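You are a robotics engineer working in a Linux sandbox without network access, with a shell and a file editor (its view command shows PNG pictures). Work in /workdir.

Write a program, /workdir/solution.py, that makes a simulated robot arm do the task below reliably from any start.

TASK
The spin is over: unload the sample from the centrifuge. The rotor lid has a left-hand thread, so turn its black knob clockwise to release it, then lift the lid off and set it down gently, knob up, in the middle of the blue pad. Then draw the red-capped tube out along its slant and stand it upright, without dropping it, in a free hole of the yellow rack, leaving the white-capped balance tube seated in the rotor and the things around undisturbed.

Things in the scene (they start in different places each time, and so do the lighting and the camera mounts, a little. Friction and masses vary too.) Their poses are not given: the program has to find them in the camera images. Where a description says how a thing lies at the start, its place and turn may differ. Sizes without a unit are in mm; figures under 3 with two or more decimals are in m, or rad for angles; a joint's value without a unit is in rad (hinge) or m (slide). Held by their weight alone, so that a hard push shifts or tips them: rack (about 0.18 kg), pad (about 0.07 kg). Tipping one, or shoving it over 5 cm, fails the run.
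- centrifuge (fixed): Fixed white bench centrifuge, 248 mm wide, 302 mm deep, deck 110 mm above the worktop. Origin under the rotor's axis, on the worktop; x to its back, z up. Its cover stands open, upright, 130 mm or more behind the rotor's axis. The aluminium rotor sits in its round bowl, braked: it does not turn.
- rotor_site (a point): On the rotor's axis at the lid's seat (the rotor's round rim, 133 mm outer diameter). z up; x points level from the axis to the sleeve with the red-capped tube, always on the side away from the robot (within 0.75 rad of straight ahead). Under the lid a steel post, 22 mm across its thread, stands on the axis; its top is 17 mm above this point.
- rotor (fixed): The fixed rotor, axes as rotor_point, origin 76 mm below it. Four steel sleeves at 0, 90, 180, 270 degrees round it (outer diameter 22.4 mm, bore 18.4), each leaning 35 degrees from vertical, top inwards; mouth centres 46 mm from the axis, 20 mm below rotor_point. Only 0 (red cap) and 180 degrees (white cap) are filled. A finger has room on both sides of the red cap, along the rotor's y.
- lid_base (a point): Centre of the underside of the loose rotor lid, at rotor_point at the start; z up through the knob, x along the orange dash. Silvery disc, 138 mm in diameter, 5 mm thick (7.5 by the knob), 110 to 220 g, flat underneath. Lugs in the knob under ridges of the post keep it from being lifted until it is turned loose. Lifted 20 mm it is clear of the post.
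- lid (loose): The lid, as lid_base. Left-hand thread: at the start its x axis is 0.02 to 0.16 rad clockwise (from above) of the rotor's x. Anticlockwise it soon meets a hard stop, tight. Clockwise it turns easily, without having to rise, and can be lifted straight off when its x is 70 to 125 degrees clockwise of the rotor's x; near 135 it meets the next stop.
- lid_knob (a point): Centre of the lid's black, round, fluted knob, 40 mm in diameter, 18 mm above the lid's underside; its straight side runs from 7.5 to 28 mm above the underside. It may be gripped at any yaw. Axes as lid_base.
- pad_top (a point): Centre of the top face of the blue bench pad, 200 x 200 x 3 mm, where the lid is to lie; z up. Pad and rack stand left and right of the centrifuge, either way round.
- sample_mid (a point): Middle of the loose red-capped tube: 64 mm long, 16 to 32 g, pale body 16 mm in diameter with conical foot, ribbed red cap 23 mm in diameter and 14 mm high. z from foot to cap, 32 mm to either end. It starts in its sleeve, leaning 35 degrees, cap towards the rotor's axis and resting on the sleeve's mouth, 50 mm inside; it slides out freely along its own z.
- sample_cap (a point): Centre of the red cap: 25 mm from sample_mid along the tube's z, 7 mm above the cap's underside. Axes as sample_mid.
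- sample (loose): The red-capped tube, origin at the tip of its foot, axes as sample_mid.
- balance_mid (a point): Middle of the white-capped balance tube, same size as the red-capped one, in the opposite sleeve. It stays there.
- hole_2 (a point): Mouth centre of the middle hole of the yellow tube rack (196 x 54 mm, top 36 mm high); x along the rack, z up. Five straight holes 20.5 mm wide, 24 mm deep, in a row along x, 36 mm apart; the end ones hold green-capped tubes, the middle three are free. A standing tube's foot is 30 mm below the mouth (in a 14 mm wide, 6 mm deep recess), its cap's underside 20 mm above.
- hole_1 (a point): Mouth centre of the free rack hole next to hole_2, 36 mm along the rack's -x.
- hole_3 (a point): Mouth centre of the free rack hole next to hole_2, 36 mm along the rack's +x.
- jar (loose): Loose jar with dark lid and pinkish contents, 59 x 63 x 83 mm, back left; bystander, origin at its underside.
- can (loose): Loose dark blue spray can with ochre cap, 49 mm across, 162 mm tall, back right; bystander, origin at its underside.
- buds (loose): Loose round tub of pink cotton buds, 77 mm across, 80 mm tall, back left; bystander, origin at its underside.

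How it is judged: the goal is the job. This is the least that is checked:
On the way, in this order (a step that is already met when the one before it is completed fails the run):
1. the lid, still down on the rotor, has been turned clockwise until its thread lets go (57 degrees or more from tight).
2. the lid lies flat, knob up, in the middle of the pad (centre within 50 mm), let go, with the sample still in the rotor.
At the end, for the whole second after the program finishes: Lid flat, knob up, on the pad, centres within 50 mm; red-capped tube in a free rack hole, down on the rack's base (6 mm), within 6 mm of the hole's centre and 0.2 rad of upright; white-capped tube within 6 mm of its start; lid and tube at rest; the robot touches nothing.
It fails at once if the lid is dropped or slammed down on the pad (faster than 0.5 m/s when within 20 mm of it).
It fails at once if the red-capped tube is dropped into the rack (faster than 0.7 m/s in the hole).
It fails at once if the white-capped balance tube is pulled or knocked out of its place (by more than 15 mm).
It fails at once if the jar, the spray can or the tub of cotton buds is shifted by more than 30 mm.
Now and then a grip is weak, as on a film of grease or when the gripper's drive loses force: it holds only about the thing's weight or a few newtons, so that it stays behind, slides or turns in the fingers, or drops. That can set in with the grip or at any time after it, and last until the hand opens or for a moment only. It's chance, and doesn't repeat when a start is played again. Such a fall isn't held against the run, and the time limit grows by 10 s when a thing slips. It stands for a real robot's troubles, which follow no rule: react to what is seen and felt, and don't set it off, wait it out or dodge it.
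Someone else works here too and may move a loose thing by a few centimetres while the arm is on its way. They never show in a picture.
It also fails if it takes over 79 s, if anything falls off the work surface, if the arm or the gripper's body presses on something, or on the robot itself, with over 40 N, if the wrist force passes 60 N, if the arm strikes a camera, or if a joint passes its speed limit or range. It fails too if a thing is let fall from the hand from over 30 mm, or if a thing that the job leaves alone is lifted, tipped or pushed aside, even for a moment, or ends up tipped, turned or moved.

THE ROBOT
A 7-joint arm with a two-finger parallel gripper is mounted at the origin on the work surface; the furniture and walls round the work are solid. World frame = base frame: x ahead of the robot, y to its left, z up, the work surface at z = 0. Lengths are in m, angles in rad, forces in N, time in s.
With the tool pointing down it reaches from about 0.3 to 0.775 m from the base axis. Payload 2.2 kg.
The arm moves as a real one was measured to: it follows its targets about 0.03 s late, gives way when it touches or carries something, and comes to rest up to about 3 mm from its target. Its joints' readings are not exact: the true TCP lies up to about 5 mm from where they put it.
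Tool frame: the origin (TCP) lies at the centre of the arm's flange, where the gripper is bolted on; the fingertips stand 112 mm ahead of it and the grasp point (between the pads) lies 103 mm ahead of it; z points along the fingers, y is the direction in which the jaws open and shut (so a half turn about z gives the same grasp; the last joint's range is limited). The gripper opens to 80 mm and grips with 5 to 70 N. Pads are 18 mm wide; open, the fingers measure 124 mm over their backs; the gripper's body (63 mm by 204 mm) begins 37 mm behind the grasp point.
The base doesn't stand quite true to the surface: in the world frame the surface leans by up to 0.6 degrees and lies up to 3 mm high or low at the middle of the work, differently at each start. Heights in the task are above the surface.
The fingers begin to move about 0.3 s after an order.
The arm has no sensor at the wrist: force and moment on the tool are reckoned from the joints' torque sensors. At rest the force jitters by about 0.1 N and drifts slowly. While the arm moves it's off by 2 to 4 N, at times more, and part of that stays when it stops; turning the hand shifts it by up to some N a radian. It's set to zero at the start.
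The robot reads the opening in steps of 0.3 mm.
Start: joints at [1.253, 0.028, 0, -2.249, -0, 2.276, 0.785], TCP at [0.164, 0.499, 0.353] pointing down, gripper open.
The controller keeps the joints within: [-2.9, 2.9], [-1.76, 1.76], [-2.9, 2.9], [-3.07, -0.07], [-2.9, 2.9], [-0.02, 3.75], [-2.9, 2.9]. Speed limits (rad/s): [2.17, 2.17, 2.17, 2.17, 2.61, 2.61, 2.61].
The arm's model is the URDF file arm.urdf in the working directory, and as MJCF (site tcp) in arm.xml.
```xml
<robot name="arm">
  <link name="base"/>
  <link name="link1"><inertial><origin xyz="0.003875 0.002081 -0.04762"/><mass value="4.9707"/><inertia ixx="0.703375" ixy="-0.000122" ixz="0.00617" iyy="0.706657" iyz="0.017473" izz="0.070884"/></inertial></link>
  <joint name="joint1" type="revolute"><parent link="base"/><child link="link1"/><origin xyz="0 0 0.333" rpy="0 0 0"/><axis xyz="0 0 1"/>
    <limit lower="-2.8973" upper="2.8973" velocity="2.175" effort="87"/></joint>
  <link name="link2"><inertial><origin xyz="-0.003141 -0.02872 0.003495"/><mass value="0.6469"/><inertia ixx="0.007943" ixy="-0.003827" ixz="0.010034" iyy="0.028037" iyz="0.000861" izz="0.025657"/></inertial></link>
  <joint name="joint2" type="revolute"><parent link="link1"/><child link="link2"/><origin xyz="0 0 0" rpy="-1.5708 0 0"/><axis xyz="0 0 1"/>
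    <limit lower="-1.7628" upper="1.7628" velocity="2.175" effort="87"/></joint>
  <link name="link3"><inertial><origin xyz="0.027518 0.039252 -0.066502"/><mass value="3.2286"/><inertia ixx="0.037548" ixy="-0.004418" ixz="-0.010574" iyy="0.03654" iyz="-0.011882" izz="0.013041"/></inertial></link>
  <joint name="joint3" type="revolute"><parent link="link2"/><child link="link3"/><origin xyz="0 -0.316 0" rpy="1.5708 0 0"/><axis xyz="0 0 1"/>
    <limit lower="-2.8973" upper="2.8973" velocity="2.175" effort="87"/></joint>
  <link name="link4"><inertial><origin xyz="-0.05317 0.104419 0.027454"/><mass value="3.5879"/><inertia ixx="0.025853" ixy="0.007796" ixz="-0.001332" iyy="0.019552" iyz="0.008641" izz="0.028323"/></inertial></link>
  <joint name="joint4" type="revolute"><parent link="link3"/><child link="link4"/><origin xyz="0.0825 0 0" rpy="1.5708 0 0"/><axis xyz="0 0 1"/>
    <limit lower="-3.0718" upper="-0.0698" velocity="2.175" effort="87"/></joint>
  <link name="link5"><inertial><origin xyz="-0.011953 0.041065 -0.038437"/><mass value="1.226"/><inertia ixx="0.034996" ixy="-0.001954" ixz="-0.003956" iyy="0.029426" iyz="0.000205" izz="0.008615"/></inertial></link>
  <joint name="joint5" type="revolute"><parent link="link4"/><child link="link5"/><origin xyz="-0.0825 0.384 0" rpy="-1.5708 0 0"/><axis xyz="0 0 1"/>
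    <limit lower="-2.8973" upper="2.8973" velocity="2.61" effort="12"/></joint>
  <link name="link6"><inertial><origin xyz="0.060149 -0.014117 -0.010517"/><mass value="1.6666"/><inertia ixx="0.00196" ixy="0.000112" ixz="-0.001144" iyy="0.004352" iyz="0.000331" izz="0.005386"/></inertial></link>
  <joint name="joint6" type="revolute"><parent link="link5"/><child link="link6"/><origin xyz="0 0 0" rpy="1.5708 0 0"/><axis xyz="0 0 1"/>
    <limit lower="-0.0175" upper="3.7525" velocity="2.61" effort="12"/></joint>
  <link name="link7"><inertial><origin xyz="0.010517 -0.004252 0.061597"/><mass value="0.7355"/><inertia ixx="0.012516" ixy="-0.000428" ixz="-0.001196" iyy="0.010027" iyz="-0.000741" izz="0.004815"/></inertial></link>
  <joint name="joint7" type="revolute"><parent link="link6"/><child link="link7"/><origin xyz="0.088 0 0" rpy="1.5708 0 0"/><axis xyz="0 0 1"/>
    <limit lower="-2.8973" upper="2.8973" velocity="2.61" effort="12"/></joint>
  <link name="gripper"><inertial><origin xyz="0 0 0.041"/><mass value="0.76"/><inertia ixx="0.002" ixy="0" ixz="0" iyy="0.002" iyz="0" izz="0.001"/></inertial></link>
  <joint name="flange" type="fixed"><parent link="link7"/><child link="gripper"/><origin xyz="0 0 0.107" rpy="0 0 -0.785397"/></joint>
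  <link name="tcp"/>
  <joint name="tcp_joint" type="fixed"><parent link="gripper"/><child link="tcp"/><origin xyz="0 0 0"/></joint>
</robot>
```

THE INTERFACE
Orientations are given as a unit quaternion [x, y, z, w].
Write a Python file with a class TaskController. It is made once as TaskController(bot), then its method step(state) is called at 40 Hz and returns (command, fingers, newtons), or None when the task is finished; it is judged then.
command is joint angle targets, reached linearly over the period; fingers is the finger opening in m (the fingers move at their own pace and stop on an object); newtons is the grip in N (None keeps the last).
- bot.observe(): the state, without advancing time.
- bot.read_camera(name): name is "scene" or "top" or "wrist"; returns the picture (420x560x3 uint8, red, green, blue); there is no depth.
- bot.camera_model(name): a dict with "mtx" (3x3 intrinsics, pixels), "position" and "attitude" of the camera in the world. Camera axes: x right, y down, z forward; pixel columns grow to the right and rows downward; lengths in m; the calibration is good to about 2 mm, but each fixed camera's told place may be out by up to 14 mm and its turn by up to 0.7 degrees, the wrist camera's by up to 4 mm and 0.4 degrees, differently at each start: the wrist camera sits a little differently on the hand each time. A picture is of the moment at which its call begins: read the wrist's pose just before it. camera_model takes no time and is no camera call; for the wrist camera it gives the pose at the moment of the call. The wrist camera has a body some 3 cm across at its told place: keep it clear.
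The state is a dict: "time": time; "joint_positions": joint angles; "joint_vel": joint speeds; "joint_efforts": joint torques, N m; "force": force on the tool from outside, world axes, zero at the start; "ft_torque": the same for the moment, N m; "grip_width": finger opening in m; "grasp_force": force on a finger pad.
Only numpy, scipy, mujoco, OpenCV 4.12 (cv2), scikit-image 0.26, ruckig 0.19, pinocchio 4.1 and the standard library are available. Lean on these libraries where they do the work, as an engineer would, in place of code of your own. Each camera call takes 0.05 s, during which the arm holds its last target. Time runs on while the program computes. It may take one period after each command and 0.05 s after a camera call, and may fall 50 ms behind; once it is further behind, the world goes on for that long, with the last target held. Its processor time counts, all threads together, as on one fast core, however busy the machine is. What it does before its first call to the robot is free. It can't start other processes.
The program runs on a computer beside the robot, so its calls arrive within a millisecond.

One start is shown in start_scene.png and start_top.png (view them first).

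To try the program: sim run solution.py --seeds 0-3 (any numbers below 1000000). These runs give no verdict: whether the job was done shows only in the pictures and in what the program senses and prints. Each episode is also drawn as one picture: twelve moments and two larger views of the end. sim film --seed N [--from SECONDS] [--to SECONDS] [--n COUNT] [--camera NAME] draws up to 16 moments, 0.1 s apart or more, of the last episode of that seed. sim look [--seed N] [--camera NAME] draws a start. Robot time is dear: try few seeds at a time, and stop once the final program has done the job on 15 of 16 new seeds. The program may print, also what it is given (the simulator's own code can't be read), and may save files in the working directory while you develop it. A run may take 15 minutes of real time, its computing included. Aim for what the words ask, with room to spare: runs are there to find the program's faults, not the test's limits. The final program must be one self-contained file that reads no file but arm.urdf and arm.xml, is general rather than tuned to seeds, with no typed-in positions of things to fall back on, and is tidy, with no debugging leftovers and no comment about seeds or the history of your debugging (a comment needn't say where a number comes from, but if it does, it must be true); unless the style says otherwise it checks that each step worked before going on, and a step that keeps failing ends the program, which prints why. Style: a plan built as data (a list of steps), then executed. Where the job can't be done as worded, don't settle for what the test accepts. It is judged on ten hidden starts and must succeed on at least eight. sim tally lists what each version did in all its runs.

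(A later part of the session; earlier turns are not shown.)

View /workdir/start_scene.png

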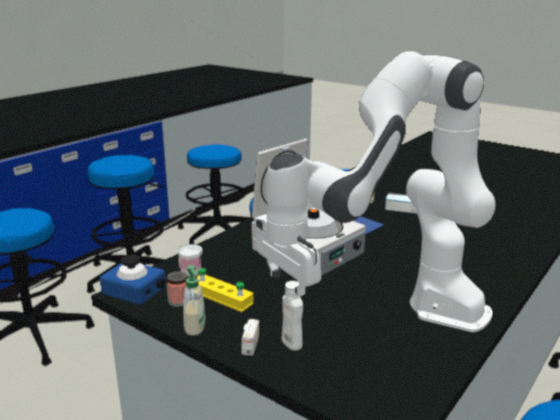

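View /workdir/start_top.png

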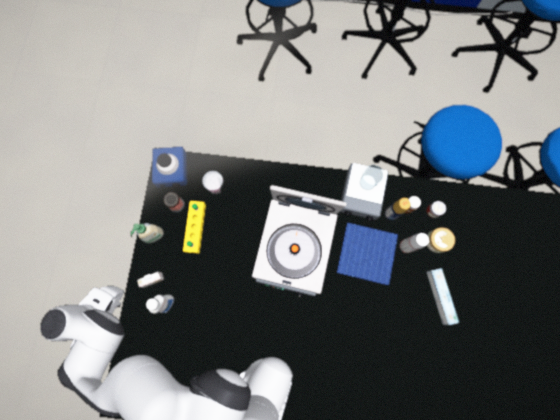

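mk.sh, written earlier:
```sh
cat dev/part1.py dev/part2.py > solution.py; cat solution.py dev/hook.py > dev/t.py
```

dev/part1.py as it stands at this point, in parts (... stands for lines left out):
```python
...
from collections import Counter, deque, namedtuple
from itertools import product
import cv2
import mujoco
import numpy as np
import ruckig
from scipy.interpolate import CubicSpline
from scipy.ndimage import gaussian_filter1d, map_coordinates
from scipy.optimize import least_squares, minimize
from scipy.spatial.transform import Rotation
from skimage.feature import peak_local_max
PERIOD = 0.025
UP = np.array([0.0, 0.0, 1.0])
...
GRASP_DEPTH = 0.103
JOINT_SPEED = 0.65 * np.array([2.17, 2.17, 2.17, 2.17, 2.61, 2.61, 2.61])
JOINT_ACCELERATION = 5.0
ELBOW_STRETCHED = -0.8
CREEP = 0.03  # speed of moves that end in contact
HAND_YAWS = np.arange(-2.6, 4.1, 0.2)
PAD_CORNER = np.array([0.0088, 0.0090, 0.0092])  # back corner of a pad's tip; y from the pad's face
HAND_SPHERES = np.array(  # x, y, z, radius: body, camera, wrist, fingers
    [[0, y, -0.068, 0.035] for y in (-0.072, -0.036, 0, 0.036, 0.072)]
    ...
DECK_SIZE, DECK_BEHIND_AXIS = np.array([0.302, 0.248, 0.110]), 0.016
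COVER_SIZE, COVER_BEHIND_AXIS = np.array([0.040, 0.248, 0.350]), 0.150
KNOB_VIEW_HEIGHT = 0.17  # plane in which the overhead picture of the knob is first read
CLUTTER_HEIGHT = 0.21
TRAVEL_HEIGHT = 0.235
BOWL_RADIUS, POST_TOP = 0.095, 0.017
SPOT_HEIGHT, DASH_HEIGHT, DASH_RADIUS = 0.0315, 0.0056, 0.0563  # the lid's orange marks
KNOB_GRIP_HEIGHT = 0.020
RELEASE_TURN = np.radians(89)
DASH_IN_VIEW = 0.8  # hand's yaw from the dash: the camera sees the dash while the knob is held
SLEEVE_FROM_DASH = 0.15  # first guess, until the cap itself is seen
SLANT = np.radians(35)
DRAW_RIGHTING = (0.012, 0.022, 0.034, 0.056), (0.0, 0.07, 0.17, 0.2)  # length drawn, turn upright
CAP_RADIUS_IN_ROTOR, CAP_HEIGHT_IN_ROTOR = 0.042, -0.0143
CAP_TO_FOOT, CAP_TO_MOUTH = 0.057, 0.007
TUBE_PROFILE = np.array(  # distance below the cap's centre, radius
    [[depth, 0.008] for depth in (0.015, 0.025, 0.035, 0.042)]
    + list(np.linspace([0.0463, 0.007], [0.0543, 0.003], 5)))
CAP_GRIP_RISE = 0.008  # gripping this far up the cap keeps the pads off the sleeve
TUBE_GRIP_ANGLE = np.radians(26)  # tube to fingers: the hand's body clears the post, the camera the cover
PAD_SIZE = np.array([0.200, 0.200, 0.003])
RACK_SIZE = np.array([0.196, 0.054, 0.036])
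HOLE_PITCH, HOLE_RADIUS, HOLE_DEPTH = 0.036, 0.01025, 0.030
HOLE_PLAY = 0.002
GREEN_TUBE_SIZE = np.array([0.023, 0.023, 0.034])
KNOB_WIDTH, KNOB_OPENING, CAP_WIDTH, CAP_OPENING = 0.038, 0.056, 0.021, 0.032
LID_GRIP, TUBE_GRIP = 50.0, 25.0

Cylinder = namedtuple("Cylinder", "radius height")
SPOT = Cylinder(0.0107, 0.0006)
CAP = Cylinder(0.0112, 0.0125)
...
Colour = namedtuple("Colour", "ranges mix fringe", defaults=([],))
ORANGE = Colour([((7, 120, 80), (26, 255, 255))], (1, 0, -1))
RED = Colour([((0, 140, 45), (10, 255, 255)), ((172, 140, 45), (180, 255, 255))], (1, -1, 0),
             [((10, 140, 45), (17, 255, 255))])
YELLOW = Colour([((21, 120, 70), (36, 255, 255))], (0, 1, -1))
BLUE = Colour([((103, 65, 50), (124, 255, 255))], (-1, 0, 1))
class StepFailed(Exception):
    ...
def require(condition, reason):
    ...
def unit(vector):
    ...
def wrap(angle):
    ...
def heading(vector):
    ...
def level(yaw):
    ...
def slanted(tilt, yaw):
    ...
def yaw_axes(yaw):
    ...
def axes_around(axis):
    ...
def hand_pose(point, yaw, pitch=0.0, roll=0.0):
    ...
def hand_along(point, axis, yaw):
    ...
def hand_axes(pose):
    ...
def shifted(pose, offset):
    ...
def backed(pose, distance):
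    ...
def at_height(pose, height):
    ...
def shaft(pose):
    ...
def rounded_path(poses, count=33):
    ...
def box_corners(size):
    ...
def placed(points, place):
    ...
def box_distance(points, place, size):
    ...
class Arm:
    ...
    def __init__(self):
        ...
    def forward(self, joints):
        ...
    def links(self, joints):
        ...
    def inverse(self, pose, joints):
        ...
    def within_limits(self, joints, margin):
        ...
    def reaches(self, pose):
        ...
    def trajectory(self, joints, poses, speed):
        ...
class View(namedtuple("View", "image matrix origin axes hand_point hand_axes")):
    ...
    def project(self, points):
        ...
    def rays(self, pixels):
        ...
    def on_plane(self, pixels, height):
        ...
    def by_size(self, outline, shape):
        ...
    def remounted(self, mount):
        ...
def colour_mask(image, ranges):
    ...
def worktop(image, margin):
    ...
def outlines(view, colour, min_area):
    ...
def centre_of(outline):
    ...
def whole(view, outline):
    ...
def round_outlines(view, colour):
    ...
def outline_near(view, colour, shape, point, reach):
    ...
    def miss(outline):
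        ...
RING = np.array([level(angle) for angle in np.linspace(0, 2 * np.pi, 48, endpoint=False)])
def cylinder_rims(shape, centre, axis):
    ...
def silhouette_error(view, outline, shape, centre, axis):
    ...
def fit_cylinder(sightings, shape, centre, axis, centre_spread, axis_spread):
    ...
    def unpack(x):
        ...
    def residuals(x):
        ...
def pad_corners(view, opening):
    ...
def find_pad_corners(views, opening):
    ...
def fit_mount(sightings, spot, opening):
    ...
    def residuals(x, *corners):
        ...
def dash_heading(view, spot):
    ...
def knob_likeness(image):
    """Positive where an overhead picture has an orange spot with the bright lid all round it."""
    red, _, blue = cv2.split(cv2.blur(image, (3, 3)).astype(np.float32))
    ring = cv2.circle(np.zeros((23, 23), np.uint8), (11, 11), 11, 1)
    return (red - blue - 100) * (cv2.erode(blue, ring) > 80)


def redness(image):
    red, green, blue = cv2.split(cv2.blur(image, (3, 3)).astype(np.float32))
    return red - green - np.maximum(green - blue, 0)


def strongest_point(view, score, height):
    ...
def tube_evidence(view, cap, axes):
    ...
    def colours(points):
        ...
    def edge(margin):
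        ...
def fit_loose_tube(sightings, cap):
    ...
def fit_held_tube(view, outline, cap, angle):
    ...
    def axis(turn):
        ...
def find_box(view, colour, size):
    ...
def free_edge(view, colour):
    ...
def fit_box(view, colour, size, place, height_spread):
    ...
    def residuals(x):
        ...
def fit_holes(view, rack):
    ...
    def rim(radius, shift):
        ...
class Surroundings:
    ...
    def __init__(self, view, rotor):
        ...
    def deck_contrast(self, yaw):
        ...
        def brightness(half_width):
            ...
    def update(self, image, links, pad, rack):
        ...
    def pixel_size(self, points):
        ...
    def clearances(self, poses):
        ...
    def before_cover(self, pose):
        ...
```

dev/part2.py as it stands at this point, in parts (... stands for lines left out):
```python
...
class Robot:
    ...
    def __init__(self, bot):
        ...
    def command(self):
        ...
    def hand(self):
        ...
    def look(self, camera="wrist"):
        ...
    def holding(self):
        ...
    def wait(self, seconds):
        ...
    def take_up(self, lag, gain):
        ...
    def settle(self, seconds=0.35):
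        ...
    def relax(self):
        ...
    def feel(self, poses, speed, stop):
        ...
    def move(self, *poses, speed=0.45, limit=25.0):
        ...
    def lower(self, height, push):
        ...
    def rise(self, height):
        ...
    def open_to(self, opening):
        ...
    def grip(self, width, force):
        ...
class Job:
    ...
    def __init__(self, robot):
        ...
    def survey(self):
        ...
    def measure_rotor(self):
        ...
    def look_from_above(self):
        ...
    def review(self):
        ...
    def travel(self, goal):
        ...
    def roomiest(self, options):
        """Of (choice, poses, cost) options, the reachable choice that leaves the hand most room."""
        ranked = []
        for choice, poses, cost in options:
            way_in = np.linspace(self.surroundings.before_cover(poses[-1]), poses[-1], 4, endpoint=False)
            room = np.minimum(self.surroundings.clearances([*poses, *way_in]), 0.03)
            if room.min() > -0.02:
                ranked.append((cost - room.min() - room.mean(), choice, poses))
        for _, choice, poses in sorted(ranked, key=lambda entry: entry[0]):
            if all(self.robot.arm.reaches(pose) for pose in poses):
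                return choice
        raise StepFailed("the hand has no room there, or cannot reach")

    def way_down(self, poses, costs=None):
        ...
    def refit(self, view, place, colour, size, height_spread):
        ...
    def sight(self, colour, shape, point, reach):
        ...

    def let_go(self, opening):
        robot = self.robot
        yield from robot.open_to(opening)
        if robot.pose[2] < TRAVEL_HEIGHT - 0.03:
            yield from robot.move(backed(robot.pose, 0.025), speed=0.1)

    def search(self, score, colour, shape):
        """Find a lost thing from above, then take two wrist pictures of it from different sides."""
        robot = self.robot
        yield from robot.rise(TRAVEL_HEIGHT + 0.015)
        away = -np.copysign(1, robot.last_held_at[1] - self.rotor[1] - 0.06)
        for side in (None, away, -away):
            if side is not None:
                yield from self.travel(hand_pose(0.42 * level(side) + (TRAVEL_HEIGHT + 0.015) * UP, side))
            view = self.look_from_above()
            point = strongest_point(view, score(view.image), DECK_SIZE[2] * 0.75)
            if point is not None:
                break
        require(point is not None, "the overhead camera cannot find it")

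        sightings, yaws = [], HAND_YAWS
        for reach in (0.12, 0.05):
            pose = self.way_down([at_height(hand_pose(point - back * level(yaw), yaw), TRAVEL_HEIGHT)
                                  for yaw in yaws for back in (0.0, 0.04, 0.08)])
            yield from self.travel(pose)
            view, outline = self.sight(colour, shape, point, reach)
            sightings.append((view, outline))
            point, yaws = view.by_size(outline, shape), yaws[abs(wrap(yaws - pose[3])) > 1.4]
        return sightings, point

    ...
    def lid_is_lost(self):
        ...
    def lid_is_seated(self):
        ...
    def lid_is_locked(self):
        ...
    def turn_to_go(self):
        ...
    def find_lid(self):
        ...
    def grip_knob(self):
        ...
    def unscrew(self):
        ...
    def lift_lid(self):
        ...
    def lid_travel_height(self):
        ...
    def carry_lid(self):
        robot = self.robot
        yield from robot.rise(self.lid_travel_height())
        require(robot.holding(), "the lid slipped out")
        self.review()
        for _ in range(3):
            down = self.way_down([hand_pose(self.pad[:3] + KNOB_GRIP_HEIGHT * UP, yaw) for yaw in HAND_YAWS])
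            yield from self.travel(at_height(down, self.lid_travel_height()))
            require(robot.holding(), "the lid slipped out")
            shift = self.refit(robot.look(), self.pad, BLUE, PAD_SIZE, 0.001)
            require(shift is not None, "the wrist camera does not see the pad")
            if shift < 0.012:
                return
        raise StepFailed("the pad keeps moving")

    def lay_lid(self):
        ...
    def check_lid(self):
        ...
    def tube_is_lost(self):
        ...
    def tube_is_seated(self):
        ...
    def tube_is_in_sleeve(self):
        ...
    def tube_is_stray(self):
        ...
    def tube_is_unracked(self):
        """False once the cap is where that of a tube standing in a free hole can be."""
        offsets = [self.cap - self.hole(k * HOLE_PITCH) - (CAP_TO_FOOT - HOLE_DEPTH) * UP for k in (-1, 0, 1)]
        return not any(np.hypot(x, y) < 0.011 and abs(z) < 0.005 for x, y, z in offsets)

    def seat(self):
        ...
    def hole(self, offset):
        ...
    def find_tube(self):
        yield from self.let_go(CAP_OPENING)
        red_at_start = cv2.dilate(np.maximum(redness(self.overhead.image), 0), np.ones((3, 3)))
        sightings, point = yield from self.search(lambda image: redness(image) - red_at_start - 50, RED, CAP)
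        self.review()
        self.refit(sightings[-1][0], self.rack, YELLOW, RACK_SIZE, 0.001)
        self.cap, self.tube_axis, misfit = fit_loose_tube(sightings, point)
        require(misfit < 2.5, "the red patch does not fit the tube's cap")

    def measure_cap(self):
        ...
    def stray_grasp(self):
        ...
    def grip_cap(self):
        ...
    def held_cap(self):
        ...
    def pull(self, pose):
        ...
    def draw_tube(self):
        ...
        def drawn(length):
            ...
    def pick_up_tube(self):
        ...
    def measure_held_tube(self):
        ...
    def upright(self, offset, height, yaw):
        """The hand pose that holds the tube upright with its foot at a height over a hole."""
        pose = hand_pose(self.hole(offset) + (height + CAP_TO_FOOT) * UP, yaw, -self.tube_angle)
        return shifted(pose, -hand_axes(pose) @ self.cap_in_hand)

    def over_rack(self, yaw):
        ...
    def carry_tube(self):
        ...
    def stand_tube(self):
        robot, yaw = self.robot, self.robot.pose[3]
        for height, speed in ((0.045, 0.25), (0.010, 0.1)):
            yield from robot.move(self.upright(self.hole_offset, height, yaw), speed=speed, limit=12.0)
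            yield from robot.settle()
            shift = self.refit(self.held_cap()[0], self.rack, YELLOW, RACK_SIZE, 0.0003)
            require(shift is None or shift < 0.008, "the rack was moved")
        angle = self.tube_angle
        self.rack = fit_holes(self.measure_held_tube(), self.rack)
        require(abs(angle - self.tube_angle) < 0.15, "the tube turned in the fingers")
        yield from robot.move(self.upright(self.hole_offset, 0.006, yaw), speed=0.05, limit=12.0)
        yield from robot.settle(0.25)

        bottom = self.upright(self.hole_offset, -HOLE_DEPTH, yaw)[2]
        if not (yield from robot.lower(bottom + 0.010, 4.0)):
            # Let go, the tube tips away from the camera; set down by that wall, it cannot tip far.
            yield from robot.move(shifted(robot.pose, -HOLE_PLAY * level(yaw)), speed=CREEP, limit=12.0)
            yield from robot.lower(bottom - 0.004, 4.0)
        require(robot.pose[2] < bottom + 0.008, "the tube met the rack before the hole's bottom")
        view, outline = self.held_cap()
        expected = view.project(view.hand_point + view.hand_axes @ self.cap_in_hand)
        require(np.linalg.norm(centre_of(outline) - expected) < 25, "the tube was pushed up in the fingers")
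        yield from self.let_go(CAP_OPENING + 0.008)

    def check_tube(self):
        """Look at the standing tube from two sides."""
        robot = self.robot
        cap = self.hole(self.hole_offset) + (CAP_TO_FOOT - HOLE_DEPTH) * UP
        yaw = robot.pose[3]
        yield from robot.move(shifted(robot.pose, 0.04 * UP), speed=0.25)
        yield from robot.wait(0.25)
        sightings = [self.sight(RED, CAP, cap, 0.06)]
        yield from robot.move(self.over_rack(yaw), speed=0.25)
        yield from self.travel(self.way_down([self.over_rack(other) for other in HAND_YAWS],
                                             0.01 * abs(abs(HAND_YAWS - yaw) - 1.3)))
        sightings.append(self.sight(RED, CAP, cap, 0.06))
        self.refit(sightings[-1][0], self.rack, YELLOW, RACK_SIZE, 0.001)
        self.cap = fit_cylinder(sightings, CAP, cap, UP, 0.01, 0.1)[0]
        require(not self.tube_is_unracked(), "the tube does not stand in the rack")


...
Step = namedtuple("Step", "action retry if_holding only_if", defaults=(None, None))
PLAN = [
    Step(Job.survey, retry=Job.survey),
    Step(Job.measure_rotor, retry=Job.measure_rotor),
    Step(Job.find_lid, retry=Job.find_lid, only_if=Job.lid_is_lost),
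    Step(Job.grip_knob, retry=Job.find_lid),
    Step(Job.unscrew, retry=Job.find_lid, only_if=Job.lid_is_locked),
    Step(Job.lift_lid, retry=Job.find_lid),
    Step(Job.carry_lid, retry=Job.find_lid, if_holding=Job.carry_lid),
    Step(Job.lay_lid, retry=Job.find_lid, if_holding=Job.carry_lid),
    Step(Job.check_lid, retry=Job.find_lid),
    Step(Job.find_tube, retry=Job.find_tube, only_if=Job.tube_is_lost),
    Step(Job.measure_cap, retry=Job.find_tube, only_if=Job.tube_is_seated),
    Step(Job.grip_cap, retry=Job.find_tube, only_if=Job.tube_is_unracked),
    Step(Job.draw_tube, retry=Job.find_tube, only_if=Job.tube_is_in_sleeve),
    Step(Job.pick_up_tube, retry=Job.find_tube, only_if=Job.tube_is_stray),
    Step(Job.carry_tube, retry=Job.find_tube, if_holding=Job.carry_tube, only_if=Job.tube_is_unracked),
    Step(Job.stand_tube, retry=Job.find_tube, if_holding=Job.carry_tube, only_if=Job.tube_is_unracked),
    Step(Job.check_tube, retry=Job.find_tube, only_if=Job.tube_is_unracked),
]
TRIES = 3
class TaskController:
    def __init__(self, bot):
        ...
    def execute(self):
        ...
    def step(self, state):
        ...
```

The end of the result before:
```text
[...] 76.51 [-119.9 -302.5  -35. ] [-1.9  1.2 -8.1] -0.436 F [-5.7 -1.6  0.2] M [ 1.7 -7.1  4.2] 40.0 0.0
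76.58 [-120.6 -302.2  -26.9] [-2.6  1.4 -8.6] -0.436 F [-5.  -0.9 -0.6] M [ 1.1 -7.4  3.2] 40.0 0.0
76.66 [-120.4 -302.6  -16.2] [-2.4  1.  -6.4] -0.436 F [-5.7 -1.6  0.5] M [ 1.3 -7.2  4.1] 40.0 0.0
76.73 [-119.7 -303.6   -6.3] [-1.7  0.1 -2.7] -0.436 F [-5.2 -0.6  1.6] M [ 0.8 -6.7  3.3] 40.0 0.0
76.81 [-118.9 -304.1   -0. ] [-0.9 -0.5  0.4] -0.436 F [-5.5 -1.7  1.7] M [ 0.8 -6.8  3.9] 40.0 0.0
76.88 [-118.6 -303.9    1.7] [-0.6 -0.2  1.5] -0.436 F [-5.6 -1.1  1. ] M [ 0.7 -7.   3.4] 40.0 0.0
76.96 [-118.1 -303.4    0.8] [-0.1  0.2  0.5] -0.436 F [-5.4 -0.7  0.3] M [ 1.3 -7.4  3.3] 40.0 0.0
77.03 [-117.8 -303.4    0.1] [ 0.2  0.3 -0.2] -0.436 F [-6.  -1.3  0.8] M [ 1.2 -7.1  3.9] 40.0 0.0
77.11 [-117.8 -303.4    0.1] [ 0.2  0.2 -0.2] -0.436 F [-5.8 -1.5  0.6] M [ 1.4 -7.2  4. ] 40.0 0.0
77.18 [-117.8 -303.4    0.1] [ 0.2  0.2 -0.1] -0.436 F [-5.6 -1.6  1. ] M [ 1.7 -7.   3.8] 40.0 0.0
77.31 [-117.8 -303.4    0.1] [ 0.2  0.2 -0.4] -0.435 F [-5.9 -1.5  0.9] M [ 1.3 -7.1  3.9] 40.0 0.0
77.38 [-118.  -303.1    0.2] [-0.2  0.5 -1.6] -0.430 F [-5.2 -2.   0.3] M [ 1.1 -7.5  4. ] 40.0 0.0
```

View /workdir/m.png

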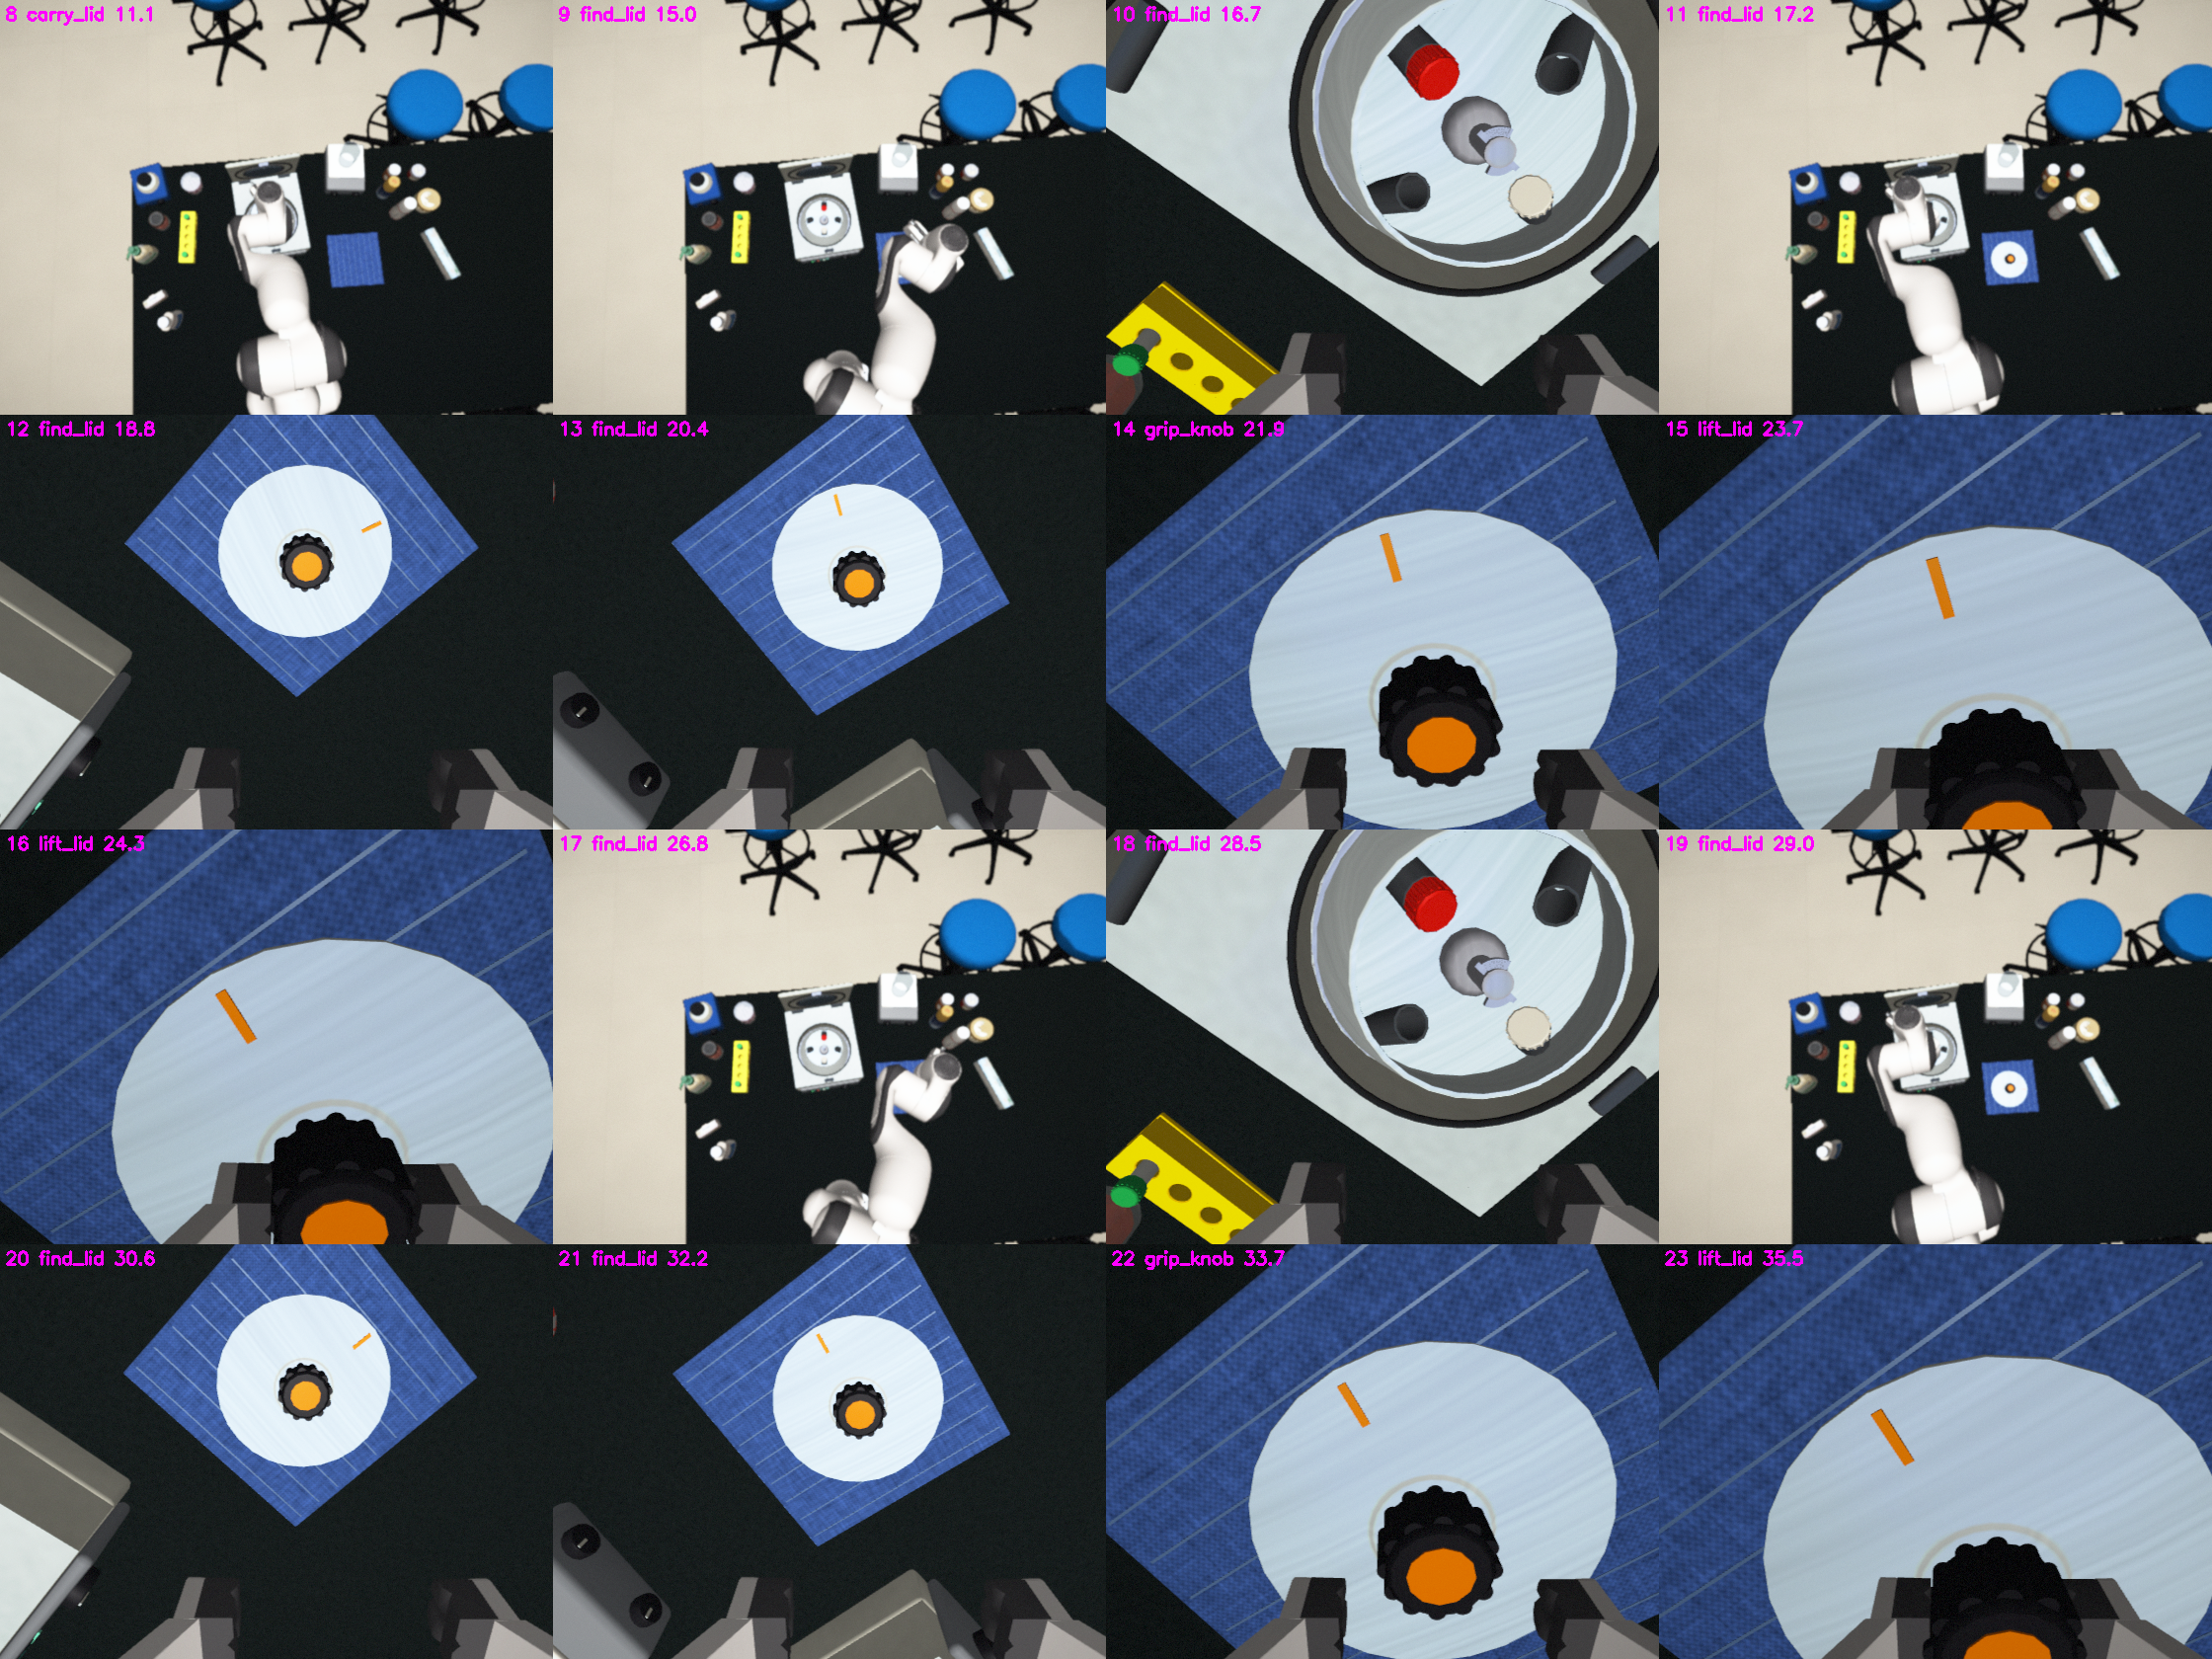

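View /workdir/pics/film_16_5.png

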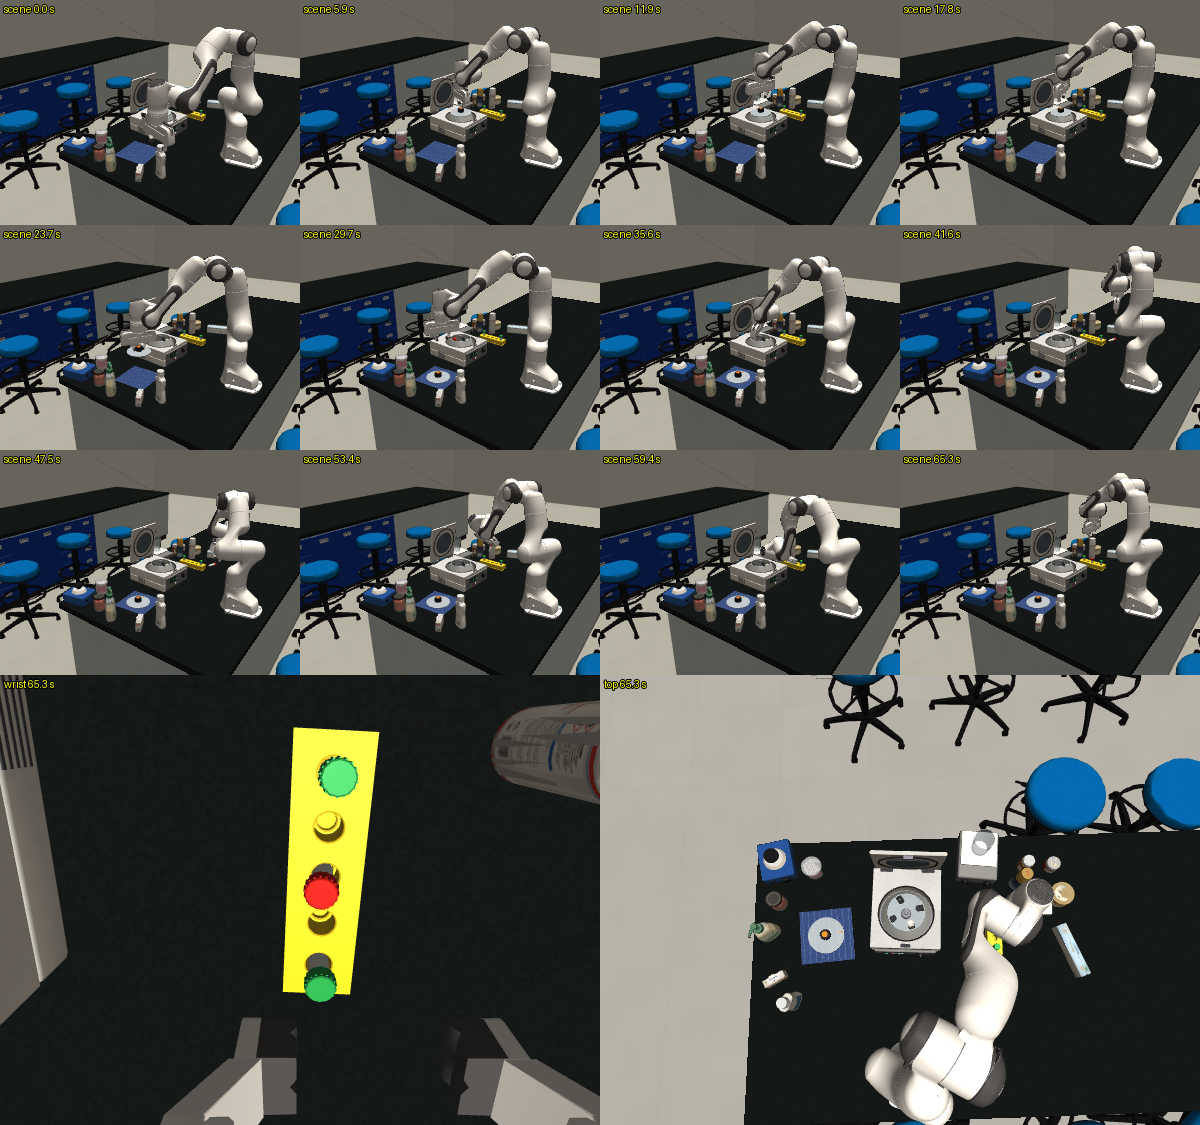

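```bash
cd /workdir; python3 - <<'E'
def rep(a,b):
    global s
    assert a in s,a
    s=s.replace(a,b)
s=open('dev/part1.py').read()
rep("red, _, blue = cv2.split","red, green, blue = cv2.split")
rep("return (red - blue - 100) * (","return (red - blue - 100) * (green > blue + 35) * (")
rep("HOLE_PLAY = 0.002\n","FOOT_AIM = 0.002  # the foot comes down about this much nearer to the camera than it looks\n")
open('dev/part1.py','w').write(s)
s=open('dev/part2.py').read()
a=s.index("        if not (yield from robot.lower(bottom + 0.010");b=s.index("        require(robot.pose[2] < bottom + 0.008")
s=s[:a]+"        yield from robot.lower(bottom - 0.004, 4.0)\n"+s[b:]
rep("return shifted(pose, -hand_axes(pose) @ self.cap_in_hand)","return shifted(pose, -hand_axes(pose) @ self.cap_in_hand - FOOT_AIM * level(yaw))")
a=s.index("    def search(");b=s.index("        sightings, yaws = [], HAND_YAWS")
s=s[:a]+'''    def glimpse(self, score, colour, shape):
        """Rough place of a lost thing: under the hand, or else from above, moving aside if need be."""
        robot = self.robot
        yield from robot.rise(TRAVEL_HEIGHT)
        view = robot.look()
        outline = outline_near(view, colour, shape, robot.last_held_at, 0.05)
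        if outline is not None:
            return view.by_size(outline, shape)
        away = -np.copysign(1, robot.last_held_at[1] - self.rotor[1] - 0.06)
        for side in (None, away, -away):
            if side is not None:
                yield from self.travel(hand_pose(0.42 * level(side) + (TRAVEL_HEIGHT + 0.015) * UP, side))
            view = self.look_from_above()
            point = strongest_point(view, score(view.image), DECK_SIZE[2] * 0.75)
            if point is not None:
                return point
        raise StepFailed("the cameras cannot find it")

    def search(self, score, colour, shape):
        """Find a lost thing and take two wrist pictures of it from different sides."""
        point = yield from self.glimpse(score, colour, shape)
'''+s[b:]
rep("room.min() > -0.02","room.min() > -0.01")
rep('''        self.review()
        self.refit(sightings[-1][0], self.rack''','''        self.refit(sightings[-1][0], self.rack''')
rep("np.hypot(x, y) < 0.011","np.hypot(x, y) < 0.010")
open('dev/part2.py','w').write(s)
E
sh dev/mk.sh; sim run dev/t.py --seeds 100-105
```

```text
seed 100: ran (29.33 s, 0.11 s of it while the program computed)
  peaks (forces smoothed over 0.04 s; joint_speed as a share of its limit): {'wrist_N': 2.22, 'joint_speed': 0.65}
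  printed:
    10.1 s: lift_lid failed: the lid slid in the fingers
    19.1 s: lift_lid failed: the lid slid in the fingers
    28.0 s: lift_lid failed: the lid slid in the fingers
    Stopping: lift_lid has failed 3 times.
    dev/r_44127.pkl mount [ 0.0036 -0.002   0.0039  0.0021 -0.0006 -0.0053] rotor [0.5029 0.1338 0.1312] dash,sleeve 0.18991807774697467 0.3399180777469747
    ['find_lid yaw -0.6 room 57', 'find_lid yaw 0.8 room 36', 'find_lid yaw -0.6 room 57', 'find_lid yaw 0.8 room 36']
seed 101: ran (51.16 s, 0.13 s of it while the program computed)
  peaks (forces smoothed over 0.04 s; joint_speed as a share of its limit): {'wrist_N': 3.74, 'joint_speed': 0.66}
  printed:
    23.8 s: draw_tube failed: the tube slid in the fingers
    Done: the lid lies on the pad and the sample stands in the rack.
    dev/r_96320.pkl mount [ 0.0025 -0.0025  0.0045  0.0023  0.0006  0.0006] rotor [0.5383 0.044  0.1298] dash,sleeve -0.28733953818706526 -0.14202400361397025
    ['carry_lid yaw -1.0 room 28', 'find_tube yaw -0.2 room 55', 'find_tube yaw 3.0 room 35', 'carry_tube yaw -1.0 room 20', 'check_tube yaw 0.2 room 47']
    cap-hole [-0.0017  0.0052  0.03  ] 0 [0.0027 0.0002 0.0081] 0.45200000000000085
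seed 102: ran (38.49 s, 0.12 s of it while the program computed)
  peaks (forces smoothed over 0.04 s; joint_speed as a share of its limit): {'wrist_N': 3.5, 'joint_speed': 0.65}; upsets: ['pad was moved 26 mm at 1.4 s']
  printed:
    Done: the lid lies on the pad and the sample stands in the rack.
    dev/r_66309.pkl mount [-0.0002 -0.0015 -0.      0.0014 -0.0006 -0.0021] rotor [ 0.5197 -0.0046  0.1298] dash,sleeve -0.33526248422956834 -0.15246771288736785
    ['carry_lid yaw -1.0 room 28', 'carry_tube yaw 0.4 room 30', 'check_tube yaw -0.8 room 81']
    cap-hole [ 0.0026 -0.0022  0.0275] 0 [0.0024 0.0001 0.0084] 0.45200000000000085
seed 103: ran (54.66 s, 0.06 s of it while the program computed)
  peaks (forces smoothed over 0.04 s; joint_speed as a share of its limit): {'wrist_N': 9.46, 'joint_speed': 0.65}; upsets: ['pad was moved 18 mm at 1.3 s']
  printed:
    12.3 s: carry_lid failed: the lid slipped out
    Done: the lid lies on the pad and the sample stands in the rack.
    dev/r_08465.pkl mount [ 0.0026 -0.0043  0.003   0.003   0.0001 -0.0043] rotor [0.6005 0.0028 0.1301] dash,sleeve 0.1450965452006691 0.28114093547538194
    ['carry_lid yaw -0.6 room 28', 'find_lid yaw -0.6 room 41', 'find_lid yaw 0.8 room 45', 'carry_lid yaw -0.6 room 28', 'carry_tube yaw 2.4 room 24', 'check_tube yaw 1.2 room 43']
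    cap-hole [ 0.0054 -0.0016  0.0261] 0 [0.0022 0.0001 0.0084] 0.45200000000000085
seed 104: ran (31.16 s, 0.11 s of it while the program computed)
  peaks (forces smoothed over 0.04 s; joint_speed as a share of its limit): {'wrist_N': 5.77, 'joint_speed': 0.65}
  printed:
    28.5 s: carry_tube failed: the wrist camera does not see the rack
    29.4 s: carry_tube failed: the wrist camera does not see the rack
    29.8 s: carry_tube failed: the wrist camera does not see the rack
    Stopping: carry_tube has failed 3 times.
    dev/r_02251.pkl mount [ 0.003  -0.0009  0.0046  0.0008 -0.0021 -0.0027] rotor [ 0.5452 -0.0508  0.1309] dash,sleeve -0.4148120844890699 -0.1970529681118395
    ['carry_lid yaw -1.2 room 28', 'carry_tube yaw 3.6 room 29', 'carry_tube yaw 3.6 room 30', 'carry_tube yaw 3.6 room 30']
    cap-hole [ 0.0806 -0.3887  0.0799] 0 [0.0025 0.0003 0.0083] 0.46000000000000085
seed 105: ran (39.18 s, 0.07 s of it while the program computed)
  peaks (forces smoothed over 0.04 s; joint_speed as a share of its limit): {'wrist_N': 8.98, 'joint_speed': 0.69}; upsets: ['pad was moved 29 mm at 11.6 s']
  printed:
    Done: the lid lies on the pad and the sample stands in the rack.
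    dev/r_47520.pkl mount [ 0.0001 -0.006   0.0038  0.0027  0.0016  0.0015] rotor [0.5018 0.016  0.1347] dash,sleeve -0.07736389330509039 0.05441841595609251
    ['carry_lid yaw -0.8 room 28', 'carry_lid yaw -1.0 room 29', 'carry_tube yaw -1.0 room 19', 'check_tube yaw 0.2 room 30']
    cap-hole [-0.0053  0.0019  0.028 ] 0 [0.0024 0.0001 0.0083] 0.44400000000000084
seed 100 drawn, picture: /workdir/pics/film_23_100.png
seed 101 drawn, picture: /workdir/pics/film_23_101.png
seed 102 drawn, picture: /workdir/pics/film_23_102.png
seed 103 drawn, picture: /workdir/pics/film_23_103.png
seed 104 drawn, picture: /workdir/pics/film_23_104.png
seed 105 drawn, picture: /workdir/pics/film_23_105.png
6 run
```

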